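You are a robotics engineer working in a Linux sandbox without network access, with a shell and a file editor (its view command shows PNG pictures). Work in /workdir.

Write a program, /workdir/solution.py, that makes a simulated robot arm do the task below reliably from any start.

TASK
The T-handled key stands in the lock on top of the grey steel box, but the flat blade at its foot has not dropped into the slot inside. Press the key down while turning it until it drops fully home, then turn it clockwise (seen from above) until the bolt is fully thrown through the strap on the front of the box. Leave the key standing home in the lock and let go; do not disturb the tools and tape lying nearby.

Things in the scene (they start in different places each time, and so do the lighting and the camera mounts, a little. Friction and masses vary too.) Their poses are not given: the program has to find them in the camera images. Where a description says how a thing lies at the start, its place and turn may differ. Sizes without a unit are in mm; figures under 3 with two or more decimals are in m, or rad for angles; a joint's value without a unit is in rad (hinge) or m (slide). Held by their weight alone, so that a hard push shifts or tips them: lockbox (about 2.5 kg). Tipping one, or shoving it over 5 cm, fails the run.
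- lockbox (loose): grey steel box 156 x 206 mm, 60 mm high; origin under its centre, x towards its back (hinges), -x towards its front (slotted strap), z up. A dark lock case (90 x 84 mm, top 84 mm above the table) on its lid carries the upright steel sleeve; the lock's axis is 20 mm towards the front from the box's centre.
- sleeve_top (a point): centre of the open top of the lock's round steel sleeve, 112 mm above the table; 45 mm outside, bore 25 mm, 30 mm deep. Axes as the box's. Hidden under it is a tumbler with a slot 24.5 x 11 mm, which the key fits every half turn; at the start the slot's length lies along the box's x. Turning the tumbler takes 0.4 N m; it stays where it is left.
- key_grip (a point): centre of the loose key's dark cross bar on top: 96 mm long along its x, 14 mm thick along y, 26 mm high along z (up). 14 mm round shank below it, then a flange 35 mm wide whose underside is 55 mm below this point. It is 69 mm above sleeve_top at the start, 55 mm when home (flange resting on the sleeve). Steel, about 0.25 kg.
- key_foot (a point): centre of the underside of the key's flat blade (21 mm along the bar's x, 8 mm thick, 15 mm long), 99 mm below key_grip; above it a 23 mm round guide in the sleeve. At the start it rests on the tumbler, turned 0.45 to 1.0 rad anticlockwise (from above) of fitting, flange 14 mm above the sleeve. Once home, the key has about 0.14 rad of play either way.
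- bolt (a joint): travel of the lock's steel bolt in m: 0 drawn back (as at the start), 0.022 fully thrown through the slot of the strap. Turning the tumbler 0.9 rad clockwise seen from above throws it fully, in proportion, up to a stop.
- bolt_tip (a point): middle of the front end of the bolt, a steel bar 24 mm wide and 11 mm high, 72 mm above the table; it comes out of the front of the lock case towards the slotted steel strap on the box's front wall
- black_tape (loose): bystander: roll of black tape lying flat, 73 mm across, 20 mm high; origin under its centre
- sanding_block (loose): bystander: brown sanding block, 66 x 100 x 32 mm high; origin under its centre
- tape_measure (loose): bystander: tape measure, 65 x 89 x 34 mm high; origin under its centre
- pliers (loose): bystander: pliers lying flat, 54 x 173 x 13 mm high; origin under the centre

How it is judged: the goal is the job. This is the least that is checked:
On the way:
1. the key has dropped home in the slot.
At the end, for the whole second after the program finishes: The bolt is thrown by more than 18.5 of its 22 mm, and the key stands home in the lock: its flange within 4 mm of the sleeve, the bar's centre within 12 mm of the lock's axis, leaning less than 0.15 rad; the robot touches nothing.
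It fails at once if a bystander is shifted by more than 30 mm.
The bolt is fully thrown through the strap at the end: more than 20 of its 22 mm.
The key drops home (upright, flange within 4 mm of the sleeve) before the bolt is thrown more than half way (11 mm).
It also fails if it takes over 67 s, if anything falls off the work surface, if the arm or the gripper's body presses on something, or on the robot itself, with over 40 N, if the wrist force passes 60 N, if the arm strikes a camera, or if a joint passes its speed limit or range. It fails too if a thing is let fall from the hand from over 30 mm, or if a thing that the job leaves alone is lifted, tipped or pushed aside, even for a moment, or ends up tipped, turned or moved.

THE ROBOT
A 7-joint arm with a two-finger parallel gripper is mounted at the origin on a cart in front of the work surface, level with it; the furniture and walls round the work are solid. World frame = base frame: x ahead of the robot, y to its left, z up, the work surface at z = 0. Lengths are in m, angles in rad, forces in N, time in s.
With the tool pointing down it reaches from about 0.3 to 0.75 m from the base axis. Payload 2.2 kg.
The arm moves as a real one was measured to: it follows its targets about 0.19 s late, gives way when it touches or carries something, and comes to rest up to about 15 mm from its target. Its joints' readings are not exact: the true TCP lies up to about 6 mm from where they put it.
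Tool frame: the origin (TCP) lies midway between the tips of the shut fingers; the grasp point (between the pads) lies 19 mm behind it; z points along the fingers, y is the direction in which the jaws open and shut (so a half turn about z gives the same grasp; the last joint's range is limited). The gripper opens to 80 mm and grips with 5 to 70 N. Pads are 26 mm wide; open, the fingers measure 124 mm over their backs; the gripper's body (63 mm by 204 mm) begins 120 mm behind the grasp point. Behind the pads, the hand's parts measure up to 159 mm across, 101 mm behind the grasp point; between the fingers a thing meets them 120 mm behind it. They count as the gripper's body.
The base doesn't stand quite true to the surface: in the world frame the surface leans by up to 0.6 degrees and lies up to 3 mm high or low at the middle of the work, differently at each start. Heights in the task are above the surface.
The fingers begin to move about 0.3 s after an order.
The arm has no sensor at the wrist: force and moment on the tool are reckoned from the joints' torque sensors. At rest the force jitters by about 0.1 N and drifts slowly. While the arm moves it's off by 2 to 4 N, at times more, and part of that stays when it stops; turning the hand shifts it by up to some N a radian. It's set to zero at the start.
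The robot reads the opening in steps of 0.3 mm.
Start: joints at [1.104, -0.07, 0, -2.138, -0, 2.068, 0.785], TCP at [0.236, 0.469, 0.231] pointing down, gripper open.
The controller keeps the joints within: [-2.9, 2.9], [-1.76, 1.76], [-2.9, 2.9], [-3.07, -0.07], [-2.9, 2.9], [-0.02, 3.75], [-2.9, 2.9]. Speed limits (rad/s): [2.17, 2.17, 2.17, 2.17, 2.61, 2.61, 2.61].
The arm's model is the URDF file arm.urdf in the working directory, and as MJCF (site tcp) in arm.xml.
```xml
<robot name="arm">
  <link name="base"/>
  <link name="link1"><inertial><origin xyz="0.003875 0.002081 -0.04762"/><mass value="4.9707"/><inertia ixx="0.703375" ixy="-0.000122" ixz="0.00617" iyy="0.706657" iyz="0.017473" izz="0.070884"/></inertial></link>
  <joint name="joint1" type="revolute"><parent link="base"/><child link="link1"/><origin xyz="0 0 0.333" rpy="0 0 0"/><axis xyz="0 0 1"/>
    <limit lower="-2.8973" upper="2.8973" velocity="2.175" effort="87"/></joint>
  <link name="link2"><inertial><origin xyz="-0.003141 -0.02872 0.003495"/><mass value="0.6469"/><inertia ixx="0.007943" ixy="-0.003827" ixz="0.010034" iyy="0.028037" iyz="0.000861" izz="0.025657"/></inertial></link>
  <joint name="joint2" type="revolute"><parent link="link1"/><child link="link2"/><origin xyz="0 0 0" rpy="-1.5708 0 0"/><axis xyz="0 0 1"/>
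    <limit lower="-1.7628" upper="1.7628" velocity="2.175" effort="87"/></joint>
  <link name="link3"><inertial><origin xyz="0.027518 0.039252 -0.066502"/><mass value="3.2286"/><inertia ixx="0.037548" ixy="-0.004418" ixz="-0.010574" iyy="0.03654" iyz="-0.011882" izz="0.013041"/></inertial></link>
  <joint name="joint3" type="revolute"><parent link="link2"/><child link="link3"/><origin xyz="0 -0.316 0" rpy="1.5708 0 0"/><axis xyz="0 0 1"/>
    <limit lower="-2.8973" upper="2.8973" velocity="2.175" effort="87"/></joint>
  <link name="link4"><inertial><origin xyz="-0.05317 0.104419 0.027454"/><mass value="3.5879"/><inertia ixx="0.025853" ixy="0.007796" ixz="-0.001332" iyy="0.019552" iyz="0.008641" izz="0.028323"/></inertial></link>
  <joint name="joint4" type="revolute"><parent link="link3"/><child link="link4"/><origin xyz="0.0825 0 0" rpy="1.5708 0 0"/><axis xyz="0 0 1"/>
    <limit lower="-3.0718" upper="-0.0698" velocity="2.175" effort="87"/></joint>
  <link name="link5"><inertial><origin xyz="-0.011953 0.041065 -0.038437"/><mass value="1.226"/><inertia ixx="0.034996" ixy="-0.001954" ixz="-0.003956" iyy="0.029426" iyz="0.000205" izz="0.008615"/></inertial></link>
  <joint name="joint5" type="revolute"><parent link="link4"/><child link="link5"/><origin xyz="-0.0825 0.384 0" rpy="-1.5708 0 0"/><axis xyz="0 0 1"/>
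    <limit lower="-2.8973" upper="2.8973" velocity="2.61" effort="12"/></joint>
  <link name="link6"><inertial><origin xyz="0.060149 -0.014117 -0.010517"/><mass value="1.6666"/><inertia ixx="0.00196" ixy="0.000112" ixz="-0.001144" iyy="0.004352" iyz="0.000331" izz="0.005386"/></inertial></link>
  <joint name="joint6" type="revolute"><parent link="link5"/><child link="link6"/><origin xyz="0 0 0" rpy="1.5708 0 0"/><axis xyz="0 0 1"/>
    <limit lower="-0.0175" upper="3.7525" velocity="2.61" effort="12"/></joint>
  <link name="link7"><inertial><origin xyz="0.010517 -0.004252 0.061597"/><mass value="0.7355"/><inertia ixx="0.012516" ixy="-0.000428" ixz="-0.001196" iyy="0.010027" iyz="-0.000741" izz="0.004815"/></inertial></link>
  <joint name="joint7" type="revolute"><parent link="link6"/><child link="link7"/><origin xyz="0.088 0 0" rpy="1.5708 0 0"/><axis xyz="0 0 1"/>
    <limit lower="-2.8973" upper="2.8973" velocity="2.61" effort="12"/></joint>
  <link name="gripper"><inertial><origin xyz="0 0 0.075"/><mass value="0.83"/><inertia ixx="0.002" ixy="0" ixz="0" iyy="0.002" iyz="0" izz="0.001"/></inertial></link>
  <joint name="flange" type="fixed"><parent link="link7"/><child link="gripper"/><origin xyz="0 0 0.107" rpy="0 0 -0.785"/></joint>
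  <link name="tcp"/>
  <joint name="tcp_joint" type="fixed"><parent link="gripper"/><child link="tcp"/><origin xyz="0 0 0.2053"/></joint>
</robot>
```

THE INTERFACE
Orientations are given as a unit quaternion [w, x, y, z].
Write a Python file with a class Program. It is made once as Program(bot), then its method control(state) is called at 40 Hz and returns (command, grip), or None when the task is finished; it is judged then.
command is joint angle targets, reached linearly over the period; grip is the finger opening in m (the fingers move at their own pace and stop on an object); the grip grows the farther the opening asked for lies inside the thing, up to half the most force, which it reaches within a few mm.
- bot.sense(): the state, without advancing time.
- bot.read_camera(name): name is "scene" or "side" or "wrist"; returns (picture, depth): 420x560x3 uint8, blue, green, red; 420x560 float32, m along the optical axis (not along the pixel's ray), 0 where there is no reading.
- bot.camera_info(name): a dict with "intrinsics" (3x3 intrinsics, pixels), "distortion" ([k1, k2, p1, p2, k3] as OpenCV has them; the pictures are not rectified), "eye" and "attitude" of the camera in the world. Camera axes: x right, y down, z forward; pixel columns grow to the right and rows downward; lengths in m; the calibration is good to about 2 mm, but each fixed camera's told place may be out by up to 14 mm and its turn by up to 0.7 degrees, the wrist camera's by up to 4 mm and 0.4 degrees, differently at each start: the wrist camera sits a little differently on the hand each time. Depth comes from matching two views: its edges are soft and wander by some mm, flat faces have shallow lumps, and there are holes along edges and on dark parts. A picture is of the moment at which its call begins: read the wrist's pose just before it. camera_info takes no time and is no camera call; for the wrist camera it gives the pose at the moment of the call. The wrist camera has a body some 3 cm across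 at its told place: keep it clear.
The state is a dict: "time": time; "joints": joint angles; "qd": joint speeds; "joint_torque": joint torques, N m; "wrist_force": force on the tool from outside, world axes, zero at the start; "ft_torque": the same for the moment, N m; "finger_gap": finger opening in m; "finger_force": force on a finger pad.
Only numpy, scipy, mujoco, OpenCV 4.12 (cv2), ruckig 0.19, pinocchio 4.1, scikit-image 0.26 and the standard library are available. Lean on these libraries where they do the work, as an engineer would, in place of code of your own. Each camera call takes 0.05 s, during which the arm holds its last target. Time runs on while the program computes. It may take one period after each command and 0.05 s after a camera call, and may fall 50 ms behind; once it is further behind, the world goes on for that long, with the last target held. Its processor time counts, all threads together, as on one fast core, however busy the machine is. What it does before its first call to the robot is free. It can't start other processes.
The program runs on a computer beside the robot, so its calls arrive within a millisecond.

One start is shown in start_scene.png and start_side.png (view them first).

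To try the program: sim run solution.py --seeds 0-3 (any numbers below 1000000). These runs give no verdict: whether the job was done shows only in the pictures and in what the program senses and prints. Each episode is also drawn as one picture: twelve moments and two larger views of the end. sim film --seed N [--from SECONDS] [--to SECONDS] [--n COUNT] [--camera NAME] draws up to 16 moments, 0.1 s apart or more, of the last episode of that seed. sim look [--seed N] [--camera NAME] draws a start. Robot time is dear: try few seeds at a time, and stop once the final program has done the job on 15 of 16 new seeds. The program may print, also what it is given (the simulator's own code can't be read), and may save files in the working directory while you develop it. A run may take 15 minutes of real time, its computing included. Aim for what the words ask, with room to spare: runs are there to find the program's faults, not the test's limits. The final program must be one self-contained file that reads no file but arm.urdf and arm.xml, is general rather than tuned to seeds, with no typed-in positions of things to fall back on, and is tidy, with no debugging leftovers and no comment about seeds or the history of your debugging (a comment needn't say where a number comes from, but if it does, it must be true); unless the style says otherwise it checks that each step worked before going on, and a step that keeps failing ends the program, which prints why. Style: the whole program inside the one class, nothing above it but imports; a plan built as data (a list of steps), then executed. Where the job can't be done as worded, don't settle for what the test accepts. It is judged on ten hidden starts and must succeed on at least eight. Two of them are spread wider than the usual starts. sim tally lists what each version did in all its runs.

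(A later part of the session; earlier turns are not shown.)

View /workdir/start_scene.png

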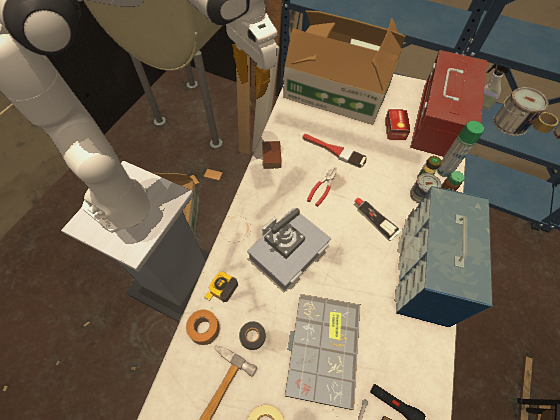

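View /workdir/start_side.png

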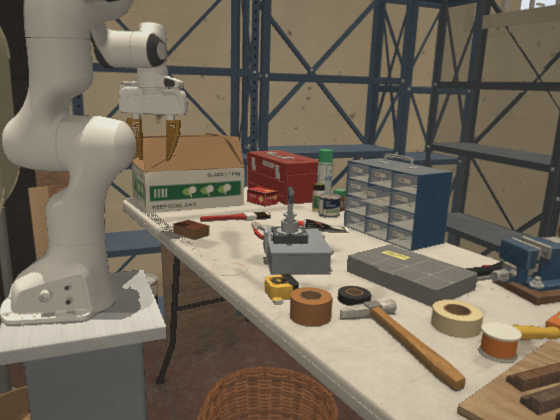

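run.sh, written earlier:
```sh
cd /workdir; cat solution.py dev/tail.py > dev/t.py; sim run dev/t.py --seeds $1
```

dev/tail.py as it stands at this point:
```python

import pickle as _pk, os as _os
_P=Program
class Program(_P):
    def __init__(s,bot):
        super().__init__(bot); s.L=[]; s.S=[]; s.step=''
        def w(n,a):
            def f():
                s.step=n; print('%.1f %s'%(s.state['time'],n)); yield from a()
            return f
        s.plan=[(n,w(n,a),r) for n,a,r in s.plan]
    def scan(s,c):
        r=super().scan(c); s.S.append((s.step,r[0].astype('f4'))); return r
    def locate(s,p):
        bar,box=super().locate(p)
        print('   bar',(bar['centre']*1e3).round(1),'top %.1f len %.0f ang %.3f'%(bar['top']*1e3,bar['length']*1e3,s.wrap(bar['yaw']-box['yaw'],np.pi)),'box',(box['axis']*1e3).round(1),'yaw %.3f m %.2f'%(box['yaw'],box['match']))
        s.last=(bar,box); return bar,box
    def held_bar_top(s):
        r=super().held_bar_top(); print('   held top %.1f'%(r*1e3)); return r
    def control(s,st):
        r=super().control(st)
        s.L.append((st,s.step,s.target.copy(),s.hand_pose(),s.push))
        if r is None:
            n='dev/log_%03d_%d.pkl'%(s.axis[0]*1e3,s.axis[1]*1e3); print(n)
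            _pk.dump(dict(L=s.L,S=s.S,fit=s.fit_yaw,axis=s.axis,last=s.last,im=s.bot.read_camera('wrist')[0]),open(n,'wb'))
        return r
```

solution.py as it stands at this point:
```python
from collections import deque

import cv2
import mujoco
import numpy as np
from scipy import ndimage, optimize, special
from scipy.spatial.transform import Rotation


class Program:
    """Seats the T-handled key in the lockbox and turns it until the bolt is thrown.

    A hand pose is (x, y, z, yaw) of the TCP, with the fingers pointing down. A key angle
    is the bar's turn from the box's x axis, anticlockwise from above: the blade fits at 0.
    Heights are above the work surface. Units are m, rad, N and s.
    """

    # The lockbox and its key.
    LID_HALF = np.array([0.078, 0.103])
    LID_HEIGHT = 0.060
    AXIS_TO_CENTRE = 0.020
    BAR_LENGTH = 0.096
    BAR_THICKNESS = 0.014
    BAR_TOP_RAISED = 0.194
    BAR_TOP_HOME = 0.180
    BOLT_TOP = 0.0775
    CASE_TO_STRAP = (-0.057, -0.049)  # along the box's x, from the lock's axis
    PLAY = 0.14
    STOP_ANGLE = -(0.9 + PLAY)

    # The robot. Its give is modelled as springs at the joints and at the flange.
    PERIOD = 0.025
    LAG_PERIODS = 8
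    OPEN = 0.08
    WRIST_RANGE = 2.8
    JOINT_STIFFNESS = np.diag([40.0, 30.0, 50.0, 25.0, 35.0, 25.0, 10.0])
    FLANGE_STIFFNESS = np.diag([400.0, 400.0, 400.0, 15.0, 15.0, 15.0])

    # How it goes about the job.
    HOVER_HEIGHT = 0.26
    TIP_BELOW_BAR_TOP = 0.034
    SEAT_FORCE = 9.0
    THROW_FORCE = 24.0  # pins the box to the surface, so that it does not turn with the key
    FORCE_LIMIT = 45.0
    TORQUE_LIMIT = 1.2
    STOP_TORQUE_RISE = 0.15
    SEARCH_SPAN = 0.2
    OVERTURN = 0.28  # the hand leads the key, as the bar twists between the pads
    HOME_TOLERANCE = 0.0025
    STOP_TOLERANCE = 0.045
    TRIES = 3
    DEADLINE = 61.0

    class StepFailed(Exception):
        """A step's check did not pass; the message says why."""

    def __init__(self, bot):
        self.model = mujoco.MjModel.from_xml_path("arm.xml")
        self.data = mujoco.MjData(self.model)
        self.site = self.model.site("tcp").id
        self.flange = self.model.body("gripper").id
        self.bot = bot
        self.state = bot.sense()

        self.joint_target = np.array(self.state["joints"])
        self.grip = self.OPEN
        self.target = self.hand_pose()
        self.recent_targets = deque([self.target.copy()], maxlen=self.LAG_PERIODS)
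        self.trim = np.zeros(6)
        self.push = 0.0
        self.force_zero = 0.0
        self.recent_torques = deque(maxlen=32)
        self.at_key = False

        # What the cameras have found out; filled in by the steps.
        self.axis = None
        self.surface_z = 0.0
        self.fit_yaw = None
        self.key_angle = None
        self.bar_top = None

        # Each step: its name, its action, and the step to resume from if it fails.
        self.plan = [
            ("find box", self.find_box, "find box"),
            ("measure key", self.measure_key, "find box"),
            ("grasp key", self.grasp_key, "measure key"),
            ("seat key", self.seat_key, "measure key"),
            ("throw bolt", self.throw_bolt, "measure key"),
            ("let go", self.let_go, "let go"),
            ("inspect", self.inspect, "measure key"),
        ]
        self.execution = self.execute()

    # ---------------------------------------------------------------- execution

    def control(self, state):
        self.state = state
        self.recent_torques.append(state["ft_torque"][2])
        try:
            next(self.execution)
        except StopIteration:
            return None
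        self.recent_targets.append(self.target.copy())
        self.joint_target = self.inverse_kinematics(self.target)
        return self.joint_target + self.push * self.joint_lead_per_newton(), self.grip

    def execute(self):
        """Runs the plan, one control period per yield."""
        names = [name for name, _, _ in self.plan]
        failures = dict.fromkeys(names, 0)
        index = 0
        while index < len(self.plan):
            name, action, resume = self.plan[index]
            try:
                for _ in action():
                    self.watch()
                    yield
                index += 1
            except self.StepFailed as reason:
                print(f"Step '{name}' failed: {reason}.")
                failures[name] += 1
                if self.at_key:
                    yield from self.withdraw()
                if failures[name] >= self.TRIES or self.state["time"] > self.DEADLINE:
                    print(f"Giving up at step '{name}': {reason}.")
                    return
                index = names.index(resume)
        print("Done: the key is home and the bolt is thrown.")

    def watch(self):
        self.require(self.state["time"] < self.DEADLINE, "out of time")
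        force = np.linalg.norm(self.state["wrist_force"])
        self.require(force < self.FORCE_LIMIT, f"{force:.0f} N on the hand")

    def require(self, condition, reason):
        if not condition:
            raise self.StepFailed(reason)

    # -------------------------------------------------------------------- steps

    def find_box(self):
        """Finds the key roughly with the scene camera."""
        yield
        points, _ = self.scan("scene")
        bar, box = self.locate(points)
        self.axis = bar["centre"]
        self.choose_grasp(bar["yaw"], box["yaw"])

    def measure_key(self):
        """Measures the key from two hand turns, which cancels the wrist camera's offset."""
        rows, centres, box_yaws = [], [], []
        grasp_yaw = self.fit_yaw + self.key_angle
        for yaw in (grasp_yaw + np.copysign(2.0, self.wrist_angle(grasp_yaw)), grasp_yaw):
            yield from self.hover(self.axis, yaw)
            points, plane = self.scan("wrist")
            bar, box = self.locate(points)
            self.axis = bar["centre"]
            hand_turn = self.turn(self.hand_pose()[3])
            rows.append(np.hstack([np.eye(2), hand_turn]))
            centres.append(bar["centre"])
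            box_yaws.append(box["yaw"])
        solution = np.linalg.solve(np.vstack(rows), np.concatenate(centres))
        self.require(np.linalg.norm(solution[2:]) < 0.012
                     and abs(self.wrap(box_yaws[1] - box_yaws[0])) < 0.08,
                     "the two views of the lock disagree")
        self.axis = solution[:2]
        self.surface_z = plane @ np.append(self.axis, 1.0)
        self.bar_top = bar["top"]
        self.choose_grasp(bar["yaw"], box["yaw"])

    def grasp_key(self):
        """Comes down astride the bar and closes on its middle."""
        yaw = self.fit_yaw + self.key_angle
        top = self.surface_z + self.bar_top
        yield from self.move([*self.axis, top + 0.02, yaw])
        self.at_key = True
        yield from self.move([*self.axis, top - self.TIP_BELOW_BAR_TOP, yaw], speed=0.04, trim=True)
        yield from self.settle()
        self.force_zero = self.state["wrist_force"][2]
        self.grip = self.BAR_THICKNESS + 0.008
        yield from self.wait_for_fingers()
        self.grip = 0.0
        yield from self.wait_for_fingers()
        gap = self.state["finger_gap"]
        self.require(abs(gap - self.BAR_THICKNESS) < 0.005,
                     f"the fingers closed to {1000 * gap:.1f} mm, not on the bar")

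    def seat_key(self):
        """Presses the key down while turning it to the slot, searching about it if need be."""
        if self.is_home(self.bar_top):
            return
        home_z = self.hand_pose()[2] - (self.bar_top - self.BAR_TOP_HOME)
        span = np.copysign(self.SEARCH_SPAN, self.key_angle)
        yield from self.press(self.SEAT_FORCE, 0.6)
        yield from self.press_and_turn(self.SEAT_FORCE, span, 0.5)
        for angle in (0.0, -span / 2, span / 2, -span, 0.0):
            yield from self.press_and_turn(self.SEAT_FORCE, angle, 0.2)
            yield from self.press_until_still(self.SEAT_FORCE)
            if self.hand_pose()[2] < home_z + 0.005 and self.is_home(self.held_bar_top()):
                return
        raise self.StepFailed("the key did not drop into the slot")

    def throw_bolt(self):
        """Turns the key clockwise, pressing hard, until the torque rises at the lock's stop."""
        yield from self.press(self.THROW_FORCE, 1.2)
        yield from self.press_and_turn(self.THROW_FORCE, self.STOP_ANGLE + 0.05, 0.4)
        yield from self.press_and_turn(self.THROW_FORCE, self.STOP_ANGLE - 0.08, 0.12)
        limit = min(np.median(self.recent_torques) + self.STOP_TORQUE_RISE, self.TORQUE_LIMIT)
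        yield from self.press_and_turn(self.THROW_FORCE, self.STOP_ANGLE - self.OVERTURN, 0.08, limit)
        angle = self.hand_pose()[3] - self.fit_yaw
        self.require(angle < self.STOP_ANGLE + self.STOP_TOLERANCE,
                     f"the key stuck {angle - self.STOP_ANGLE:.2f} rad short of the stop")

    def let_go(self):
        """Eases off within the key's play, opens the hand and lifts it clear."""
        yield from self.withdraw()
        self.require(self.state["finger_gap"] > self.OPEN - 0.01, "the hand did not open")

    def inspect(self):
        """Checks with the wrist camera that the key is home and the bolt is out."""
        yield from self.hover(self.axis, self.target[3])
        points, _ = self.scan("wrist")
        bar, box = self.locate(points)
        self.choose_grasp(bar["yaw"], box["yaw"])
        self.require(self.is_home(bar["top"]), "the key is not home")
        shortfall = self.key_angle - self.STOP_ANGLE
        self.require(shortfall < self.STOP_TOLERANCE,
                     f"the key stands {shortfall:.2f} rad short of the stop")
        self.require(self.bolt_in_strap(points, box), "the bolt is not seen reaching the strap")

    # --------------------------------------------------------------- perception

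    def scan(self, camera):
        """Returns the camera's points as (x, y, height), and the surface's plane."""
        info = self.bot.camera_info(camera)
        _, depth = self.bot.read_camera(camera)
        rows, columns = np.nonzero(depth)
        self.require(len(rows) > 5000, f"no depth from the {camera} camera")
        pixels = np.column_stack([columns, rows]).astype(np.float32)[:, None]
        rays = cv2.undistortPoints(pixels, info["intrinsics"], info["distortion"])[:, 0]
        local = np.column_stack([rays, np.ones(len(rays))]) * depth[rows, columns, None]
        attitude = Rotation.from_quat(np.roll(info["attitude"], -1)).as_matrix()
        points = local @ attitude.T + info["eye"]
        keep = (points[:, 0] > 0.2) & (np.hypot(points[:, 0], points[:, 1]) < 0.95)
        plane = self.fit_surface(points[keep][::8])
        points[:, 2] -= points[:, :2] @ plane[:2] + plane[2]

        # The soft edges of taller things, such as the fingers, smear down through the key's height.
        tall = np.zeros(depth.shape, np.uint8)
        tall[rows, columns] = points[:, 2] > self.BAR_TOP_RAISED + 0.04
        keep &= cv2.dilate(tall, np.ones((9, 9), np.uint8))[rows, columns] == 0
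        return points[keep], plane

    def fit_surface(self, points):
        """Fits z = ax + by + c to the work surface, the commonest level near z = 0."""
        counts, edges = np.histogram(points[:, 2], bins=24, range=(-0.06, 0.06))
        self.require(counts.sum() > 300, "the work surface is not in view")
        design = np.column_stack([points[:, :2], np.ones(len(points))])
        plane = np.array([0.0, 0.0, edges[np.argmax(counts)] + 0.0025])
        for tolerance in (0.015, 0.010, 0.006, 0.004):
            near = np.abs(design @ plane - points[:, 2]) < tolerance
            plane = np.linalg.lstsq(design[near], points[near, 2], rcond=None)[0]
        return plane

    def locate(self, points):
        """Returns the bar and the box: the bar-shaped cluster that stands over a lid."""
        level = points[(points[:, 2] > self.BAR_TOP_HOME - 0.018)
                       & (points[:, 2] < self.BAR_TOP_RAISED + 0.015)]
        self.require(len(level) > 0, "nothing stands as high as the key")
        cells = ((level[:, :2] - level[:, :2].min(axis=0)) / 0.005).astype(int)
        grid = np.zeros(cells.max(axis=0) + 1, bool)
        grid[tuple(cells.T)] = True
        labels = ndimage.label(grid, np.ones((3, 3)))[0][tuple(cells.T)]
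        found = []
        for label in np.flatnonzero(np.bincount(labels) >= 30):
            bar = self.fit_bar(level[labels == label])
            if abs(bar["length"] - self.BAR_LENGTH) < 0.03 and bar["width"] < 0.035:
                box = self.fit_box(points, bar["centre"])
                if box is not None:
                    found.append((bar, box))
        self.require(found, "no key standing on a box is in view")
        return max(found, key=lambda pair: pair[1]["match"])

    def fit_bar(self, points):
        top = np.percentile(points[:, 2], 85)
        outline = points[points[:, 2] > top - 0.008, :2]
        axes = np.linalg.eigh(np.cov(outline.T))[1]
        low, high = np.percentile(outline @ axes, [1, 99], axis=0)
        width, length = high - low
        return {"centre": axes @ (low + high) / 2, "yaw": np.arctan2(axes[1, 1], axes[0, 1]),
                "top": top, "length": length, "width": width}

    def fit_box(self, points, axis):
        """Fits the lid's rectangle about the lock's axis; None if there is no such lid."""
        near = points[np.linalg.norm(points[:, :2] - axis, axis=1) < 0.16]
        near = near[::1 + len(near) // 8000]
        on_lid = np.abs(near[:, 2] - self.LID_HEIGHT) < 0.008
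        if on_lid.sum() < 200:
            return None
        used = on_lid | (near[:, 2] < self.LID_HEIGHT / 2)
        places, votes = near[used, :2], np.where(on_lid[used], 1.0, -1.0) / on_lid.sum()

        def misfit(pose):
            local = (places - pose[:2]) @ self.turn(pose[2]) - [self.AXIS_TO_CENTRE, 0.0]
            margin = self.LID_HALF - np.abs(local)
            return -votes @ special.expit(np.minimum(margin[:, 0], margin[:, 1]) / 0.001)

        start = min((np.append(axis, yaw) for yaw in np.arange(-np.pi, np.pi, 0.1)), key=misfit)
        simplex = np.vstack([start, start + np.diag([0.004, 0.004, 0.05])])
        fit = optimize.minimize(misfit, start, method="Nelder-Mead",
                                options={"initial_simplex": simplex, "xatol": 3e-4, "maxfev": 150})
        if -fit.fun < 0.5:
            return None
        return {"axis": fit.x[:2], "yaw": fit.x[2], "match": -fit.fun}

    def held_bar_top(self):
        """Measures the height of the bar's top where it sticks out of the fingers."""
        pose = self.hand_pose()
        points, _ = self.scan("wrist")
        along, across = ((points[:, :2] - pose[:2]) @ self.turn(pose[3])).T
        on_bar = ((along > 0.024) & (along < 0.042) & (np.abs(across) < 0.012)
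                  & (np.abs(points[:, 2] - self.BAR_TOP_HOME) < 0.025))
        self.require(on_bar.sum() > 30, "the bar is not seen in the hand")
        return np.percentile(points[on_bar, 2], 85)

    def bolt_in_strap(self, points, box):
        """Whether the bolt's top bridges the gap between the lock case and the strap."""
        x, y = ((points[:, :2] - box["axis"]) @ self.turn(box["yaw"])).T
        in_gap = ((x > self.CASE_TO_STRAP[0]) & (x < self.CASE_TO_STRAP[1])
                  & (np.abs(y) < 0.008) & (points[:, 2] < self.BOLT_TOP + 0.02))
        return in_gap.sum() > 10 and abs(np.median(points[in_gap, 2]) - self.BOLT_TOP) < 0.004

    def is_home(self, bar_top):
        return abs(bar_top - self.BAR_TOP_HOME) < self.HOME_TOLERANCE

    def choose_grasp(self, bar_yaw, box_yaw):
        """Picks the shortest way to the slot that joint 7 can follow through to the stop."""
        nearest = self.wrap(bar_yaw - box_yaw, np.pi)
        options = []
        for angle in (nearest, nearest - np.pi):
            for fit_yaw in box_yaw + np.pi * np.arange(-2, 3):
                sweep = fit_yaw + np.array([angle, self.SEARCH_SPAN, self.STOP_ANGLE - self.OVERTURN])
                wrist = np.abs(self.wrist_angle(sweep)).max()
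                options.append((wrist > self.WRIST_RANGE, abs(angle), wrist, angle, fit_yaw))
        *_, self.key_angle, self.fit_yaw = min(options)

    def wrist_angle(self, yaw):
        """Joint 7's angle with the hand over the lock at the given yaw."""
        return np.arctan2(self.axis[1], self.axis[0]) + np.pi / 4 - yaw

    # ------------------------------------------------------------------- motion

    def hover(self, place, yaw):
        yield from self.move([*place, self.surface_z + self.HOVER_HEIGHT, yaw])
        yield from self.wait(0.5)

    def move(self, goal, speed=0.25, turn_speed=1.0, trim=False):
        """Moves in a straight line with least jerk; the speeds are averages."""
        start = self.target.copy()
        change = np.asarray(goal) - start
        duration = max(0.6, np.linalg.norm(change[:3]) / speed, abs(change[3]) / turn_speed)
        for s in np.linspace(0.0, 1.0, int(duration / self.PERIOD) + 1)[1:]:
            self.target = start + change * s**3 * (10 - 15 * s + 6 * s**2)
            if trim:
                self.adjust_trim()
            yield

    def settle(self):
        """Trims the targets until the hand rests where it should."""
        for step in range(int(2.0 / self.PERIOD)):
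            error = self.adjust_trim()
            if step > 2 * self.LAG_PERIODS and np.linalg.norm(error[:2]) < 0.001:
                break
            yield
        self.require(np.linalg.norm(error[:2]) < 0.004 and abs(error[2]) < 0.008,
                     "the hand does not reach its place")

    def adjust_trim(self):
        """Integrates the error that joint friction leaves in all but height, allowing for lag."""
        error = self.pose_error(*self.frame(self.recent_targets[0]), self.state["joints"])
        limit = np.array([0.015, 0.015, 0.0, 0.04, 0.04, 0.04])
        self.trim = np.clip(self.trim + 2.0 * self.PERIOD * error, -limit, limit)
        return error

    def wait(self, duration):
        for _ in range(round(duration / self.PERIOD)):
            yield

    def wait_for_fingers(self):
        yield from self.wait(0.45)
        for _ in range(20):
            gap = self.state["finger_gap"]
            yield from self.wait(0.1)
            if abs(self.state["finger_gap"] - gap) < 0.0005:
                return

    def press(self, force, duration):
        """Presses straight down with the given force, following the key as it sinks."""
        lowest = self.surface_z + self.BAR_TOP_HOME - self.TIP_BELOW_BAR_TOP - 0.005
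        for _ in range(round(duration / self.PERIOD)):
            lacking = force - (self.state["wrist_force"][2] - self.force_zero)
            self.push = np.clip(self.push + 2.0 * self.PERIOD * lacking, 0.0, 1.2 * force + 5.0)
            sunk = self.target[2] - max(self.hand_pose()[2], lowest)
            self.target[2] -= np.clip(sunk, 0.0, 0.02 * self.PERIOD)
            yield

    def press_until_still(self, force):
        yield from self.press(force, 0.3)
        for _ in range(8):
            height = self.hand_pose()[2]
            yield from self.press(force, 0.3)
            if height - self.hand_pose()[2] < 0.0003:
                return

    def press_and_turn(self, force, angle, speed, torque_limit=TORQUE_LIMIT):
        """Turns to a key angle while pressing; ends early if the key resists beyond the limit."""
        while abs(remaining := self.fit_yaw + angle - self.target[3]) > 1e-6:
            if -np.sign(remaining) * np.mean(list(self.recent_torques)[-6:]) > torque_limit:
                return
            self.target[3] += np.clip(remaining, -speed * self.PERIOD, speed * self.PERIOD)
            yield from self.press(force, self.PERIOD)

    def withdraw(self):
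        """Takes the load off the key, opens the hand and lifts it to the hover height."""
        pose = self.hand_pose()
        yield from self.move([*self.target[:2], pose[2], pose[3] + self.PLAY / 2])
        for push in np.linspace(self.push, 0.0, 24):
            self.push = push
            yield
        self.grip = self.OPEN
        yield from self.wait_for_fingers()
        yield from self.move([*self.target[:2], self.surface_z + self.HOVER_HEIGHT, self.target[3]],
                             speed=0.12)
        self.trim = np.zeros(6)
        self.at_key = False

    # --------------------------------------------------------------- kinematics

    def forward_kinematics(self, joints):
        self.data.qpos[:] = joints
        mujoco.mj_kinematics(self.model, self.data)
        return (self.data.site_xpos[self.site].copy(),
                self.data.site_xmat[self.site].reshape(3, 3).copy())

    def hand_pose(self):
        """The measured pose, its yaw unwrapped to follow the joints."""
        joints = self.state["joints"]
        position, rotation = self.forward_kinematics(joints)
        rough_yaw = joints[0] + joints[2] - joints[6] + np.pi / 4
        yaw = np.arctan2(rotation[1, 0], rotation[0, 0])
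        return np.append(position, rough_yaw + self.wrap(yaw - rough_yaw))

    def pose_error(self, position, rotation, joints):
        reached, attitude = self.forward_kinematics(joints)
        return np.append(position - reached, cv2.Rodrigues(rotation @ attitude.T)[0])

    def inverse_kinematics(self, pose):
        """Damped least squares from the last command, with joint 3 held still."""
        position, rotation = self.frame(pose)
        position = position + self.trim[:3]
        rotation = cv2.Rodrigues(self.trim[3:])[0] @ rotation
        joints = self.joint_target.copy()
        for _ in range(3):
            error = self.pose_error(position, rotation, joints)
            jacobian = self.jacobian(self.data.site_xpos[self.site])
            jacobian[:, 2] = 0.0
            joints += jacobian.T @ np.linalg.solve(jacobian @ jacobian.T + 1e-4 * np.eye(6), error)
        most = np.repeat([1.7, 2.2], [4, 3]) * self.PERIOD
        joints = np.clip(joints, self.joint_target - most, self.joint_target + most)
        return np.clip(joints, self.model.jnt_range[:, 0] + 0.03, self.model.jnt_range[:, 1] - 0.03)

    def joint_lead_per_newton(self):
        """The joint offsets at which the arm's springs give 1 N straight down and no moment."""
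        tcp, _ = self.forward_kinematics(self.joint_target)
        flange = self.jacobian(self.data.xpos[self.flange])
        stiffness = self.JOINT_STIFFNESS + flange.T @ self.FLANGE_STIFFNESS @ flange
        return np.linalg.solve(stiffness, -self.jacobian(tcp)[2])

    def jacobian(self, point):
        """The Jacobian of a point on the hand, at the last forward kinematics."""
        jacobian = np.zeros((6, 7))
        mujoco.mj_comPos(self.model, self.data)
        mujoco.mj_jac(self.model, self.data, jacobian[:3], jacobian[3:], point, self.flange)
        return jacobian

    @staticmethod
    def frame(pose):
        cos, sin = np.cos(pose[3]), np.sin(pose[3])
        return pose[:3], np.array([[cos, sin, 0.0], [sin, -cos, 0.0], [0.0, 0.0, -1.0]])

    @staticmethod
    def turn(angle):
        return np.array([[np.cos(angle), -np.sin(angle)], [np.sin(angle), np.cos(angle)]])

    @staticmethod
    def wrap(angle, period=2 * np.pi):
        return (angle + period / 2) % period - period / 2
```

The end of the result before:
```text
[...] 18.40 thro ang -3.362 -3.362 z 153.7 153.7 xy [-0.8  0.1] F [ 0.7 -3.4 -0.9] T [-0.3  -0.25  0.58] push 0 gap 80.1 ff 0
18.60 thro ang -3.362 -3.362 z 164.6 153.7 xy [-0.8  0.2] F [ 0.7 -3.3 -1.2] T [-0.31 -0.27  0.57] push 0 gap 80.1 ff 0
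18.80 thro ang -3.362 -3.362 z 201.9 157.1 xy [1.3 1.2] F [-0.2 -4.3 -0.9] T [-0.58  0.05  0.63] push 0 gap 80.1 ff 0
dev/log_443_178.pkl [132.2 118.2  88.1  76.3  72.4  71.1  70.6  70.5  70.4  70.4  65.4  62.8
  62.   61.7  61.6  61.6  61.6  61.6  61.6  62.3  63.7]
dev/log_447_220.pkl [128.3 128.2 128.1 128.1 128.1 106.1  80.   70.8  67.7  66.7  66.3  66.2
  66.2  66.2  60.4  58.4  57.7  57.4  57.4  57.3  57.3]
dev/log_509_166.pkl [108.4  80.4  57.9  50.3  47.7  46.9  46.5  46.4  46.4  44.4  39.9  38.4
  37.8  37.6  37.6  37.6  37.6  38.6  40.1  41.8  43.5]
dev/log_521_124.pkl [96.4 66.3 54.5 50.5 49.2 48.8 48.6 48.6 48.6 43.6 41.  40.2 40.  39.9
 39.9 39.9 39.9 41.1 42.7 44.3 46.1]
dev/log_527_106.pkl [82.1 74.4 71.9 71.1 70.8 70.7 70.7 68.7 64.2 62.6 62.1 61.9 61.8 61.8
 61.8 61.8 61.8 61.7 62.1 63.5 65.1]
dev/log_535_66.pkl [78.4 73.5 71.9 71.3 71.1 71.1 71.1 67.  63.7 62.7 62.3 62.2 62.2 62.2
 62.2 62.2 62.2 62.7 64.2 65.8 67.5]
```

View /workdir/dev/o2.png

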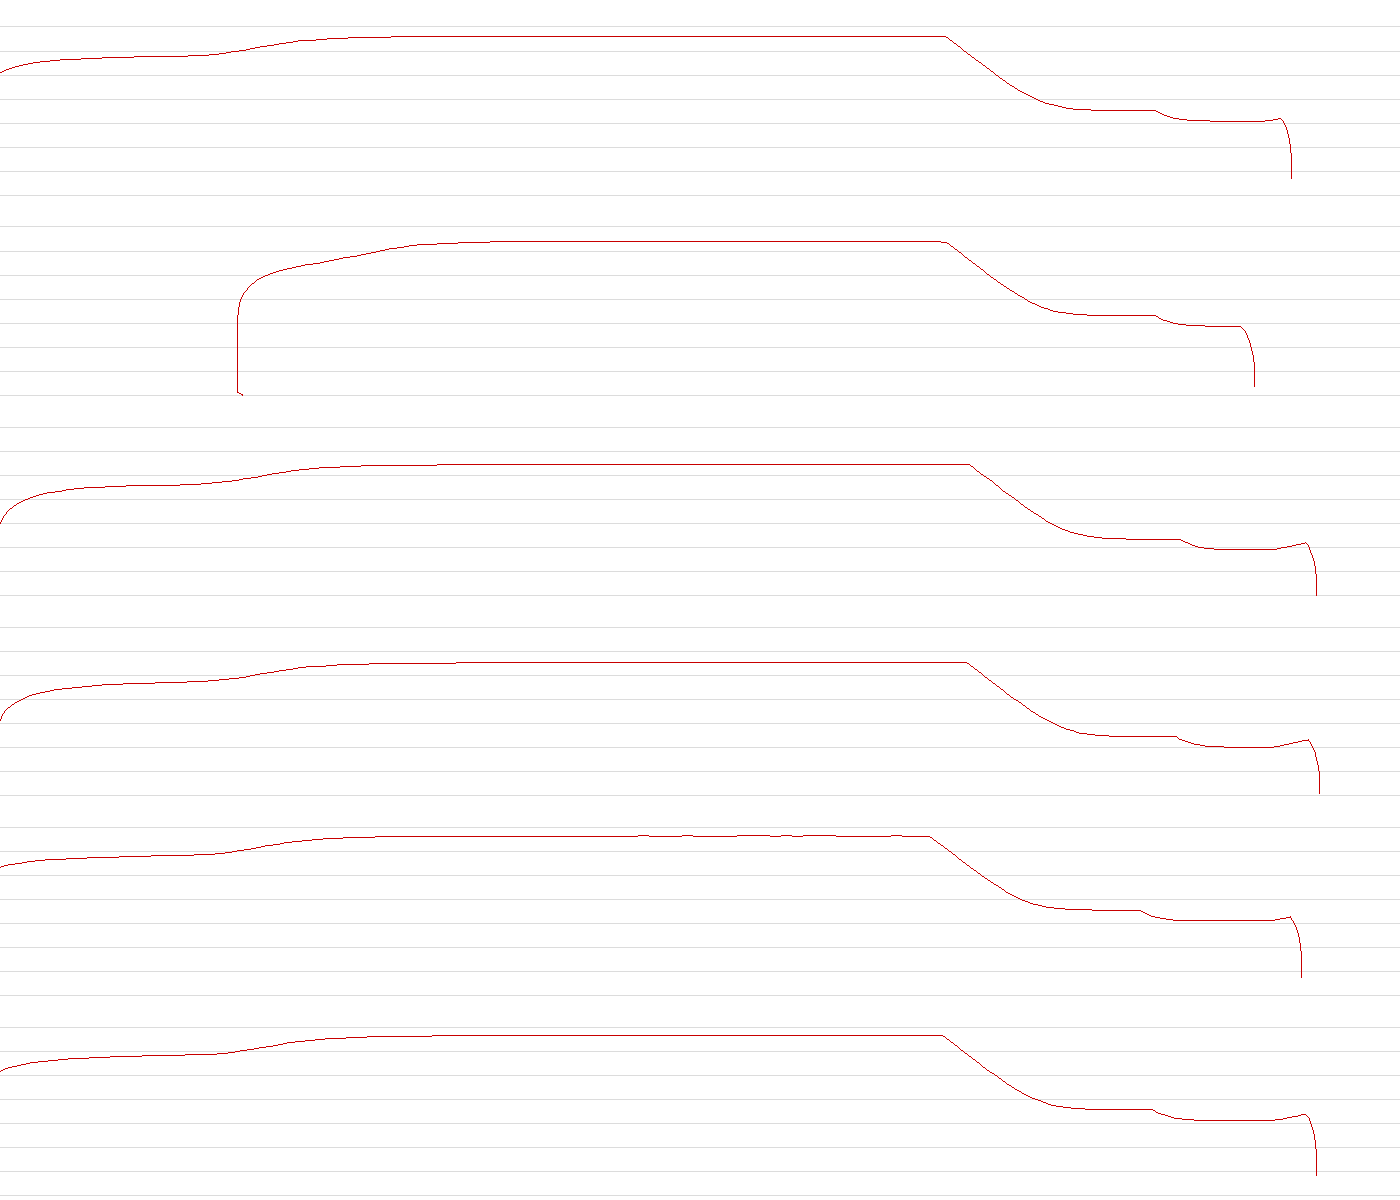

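```bash
cd /workdir; python3 - <<'E'
s=open('solution.py').read()
def rep(a,b):
    global s
    assert s.count(a)==1,a
    s=s.replace(a,b)
def block(a,b,new):
    global s
    i=s.index(a); j=s.index(b,i); s=s[:i]+new+s[j:]
rep("    SEAT_FORCE = 9.0\n","    SEAT_FORCE = 11.0\n")
rep("    HOVER_HEIGHT = 0.26\n","    HOVER_HEIGHT = 0.26\n    HOVER_SETBACK = 0.035  # keeps the fingers clear of the key in the wrist camera's view\n")
rep("    TORQUE_LIMIT = 1.2\n    STOP_TORQUE_RISE = 0.15\n","    JAM_WIND_UP = 0.08\n    STOP_WIND_UP_RISE = 0.004\n")
rep("        self.force_zero = 0.0\n        self.recent_torques = deque(maxlen=32)\n","")
rep('        self.recent_torques.append(state["ft_torque"][2])\n',"")
rep('        self.force_zero = self.state["wrist_force"][2]\n',"")
block('    def throw_bolt','        angle = self.hand_pose()[3] - self.fit_yaw','''    def throw_bolt(self):
        """Turns the key clockwise, pressing hard, until the resistance rises at the lock's stop."""
        yield from self.press(self.THROW_FORCE, 1.2)
        yield from self.press_and_turn(self.THROW_FORCE, self.STOP_ANGLE + 0.05, 0.4)
        yield from self.press_and_turn(self.THROW_FORCE, self.STOP_ANGLE - 0.11, 0.1)
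        limit = min(self.wind_up() + self.STOP_WIND_UP_RISE, self.JAM_WIND_UP)
        yield from self.press_and_turn(self.THROW_FORCE, self.STOP_ANGLE - self.OVERTURN, 0.1, limit)
''')
rep("shortfall = self.key_angle - self.STOP_ANGLE",'shortfall = self.wrap(bar["yaw"] - box["yaw"] - self.STOP_ANGLE, np.pi)')
block('    def hover','        yield from self.wait(0.5)','''    def hover(self, yaw):
        """Brings the wrist camera over the lock and lets the arm come to rest."""
        place = self.axis - self.turn(yaw) @ [self.HOVER_SETBACK, 0.0]
        yield from self.move([*place, self.surface_z + self.HOVER_HEIGHT, yaw])
''')
s=s.replace("self.hover(self.axis, ","self.hover(")
rep("turn_speed=1.0","turn_speed=0.9")
rep("self.move([*self.axis, top + 0.02, yaw])","self.move([*self.axis, top + 0.025, yaw], speed=0.06)")
rep('''            lacking = force - (self.state["wrist_force"][2] - self.force_zero)
            self.push = np.clip(self.push + 2.0 * self.PERIOD * lacking, 0.0, 1.2 * force + 5.0)
''','''            self.push = min(force, self.push + 20.0 * self.PERIOD)
''')
rep("torque_limit=TORQUE_LIMIT","limit=JAM_WIND_UP")
rep("ends early if the key resists beyond the limit","ends early if the wind-up passes the limit")
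rep("np.mean(list(self.recent_torques)[-6:]) > torque_limit","self.wind_up() > limit")
rep('''    def withdraw(self''','''    def wind_up(self):
        """How far the key holds the hand back from turning clockwise, allowing for lag.

        It is in proportion to the torque, and far steadier than the arm's torque estimate.
        """
        return self.hand_pose()[3] - self.recent_targets[0][3] - self.trim[5]

    def withdraw(self''')
open('solution.py','w').write(s)
E
python3 - <<'E'
s=open('/workdir/dev/tail.py').read()
s=s.replace("        if r is None:\n","""        if s.step=='throw bolt': s.W=getattr(s,'W',[])+[(s.wind_up(),s.hand_pose()[3]-s.fit_yaw,s.target[3]-s.fit_yaw,st['wrist_force'][2])]
        if r is None:
            if hasattr(s,'W'): print('   end windup %.4f hand %.3f target %.3f Fz %.0f'%s.W[-1],'prev %.4f'%s.W[-25][0],'xy max %.1f'%max(np.linalg.norm(l[3][:2]-l[2][:2])*1e3 for l in s.L if l[1] in('seat key','throw bolt')))
""")
open('/workdir/dev/tail.py','w').write(s)
E
mv dev/log_* dev/old; F="grep -v -e drawn -e printed -e ^....[0-9.]*.\(find\|measure\|grasp\|let\|seat\|throw\|inspect\)"; sh dev/run.sh 5-6 | $F
# force the anticlockwise approach and a first throw that ends short, to exercise those paths
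cat solution.py dev/tail.py | sed 's/WRIST_RANGE, abs(angle), wrist/WRIST_RANGE, angle > 0.3, abs(angle), wrist/' > dev/ccw.py; sim run dev/ccw.py --seeds 9 | $F
cat solution.py dev/tail.py | sed 's/^        yield from self.press_and_turn(self.THROW_FORCE, self.STOP_ANGLE - 0.11, 0.1)/        if self.state["time"]<22:\n            yield from self.press_and_turn(self.THROW_FORCE, self.STOP_ANGLE - 0.07, 0.1); return\n&/' > dev/short.py; sim run dev/short.py --seeds 10 | $F
```

```text
seed 5: ran (25.62 s)
  peaks (forces smoothed over 0.04 s; joint_speed as a share of its limit): {'wrist_N': 26.44, 'joint_speed': 0.83}
       bar [515.1 121.5] top 193.4 len 84 ang 1.101 box [516.  128.8] yaw -0.302 m 0.89
       bar [518.1 128. ] top 194.4 len 91 ang 1.056 box [519.3 128.7] yaw -0.281 m 0.98
       bar [524.5 128.9] top 194.5 len 90 ang 1.076 box [526.  129.1] yaw -0.290 m 0.96
       held top 180.5
       bar [521.3 124.1] top 180.5 len 91 ang -1.027 box [524.6 124.8] yaw -0.296 m 0.97
    Done: the key is home and the bolt is thrown.
       end windup 0.0368 hand -1.176 target -1.222 Fz 27 prev 0.0331 xy max 3.0
    dev/log_521_126.pkl
seed 6: ran (26.42 s)
  peaks (forces smoothed over 0.04 s; joint_speed as a share of its limit): {'wrist_N': 25.3, 'joint_speed': 0.68}
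       bar [445.5 219.9] top 192.7 len 87 ang 1.546 box [441.9 230.1] yaw -0.085 m 0.85
       bar [447.1 220.7] top 195.0 len 90 ang 1.539 box [448.2 221.1] yaw -0.069 m 0.95
       bar [447.6 220.2] top 195.1 len 91 ang 1.528 box [448.9 220.3] yaw -0.064 m 0.96
       held top 181.0
       bar [446.8 221.1] top 181.0 len 91 ang -1.046 box [449.1 221.7] yaw -0.067 m 0.97
    Done: the key is home and the bolt is thrown.
       end windup 0.0354 hand -1.187 target -1.232 Fz 26 prev 0.0316 xy max 2.9
    dev/log_447_220.pkl
2 run
seed 9: ran (26.75 s)
  peaks (forces smoothed over 0.04 s; joint_speed as a share of its limit): {'wrist_N': 27.45, 'joint_speed': 0.67}
       bar [503.7  94. ] top 192.5 len 87 ang 1.533 box [500.4 104.1] yaw 0.391 m 0.90
       bar [516.6  91. ] top 194.1 len 90 ang 1.548 box [518.4  91.2] yaw 0.396 m 0.96
       bar [514.3  89.9] top 194.2 len 91 ang 1.555 box [516.   89.6] yaw 0.397 m 0.97
       held top 180.2
       bar [516.1  89.1] top 180.2 len 91 ang -1.046 box [517.6  89.6] yaw 0.401 m 0.97
    Done: the key is home and the bolt is thrown.
       end windup 0.0411 hand -1.177 target -1.247 Fz 27 prev 0.0371 xy max 2.4
    dev/log_515_91.pkl
1 run
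seed 10: ran (43.03 s)
  peaks (forces smoothed over 0.04 s; joint_speed as a share of its limit): {'wrist_N': 28.39, 'joint_speed': 0.68}
       bar [552.9  67.2] top 193.0 len 86 ang 1.533 box [551.8  75.8] yaw -0.488 m 0.89
       bar [556.1  61.8] top 193.8 len 90 ang 1.518 box [558.2  61.8] yaw -0.474 m 0.96
       bar [550.7  58.4] top 194.0 len 90 ang 1.516 box [551.   57.9] yaw -0.485 m 0.96
       held top 180.0
       bar [557.1  60.1] top 180.0 len 90 ang -0.955 box [560.   59.8] yaw -0.473 m 0.97
    Step 'inspect' failed: the key stands 0.09 rad short of the stop.
       bar [553.5  61.9] top 180.1 len 90 ang -0.930 box [556.6  61.7] yaw -0.487 m 0.97
       bar [550.9  55.8] top 180.2 len 91 ang -0.946 box [551.3  55. ] yaw -0.482 m 0.97
       bar [550.6  56.2] top 180.1 len 90 ang -1.006 box [551.4  55.4] yaw -0.486 m 0.98
    Done: the key is home and the bolt is thrown.
       end windup 0.0355 hand -1.176 target -1.220 Fz 30 prev 0.0318 xy max 2.4
    dev/log_554_58.pkl
1 run
```

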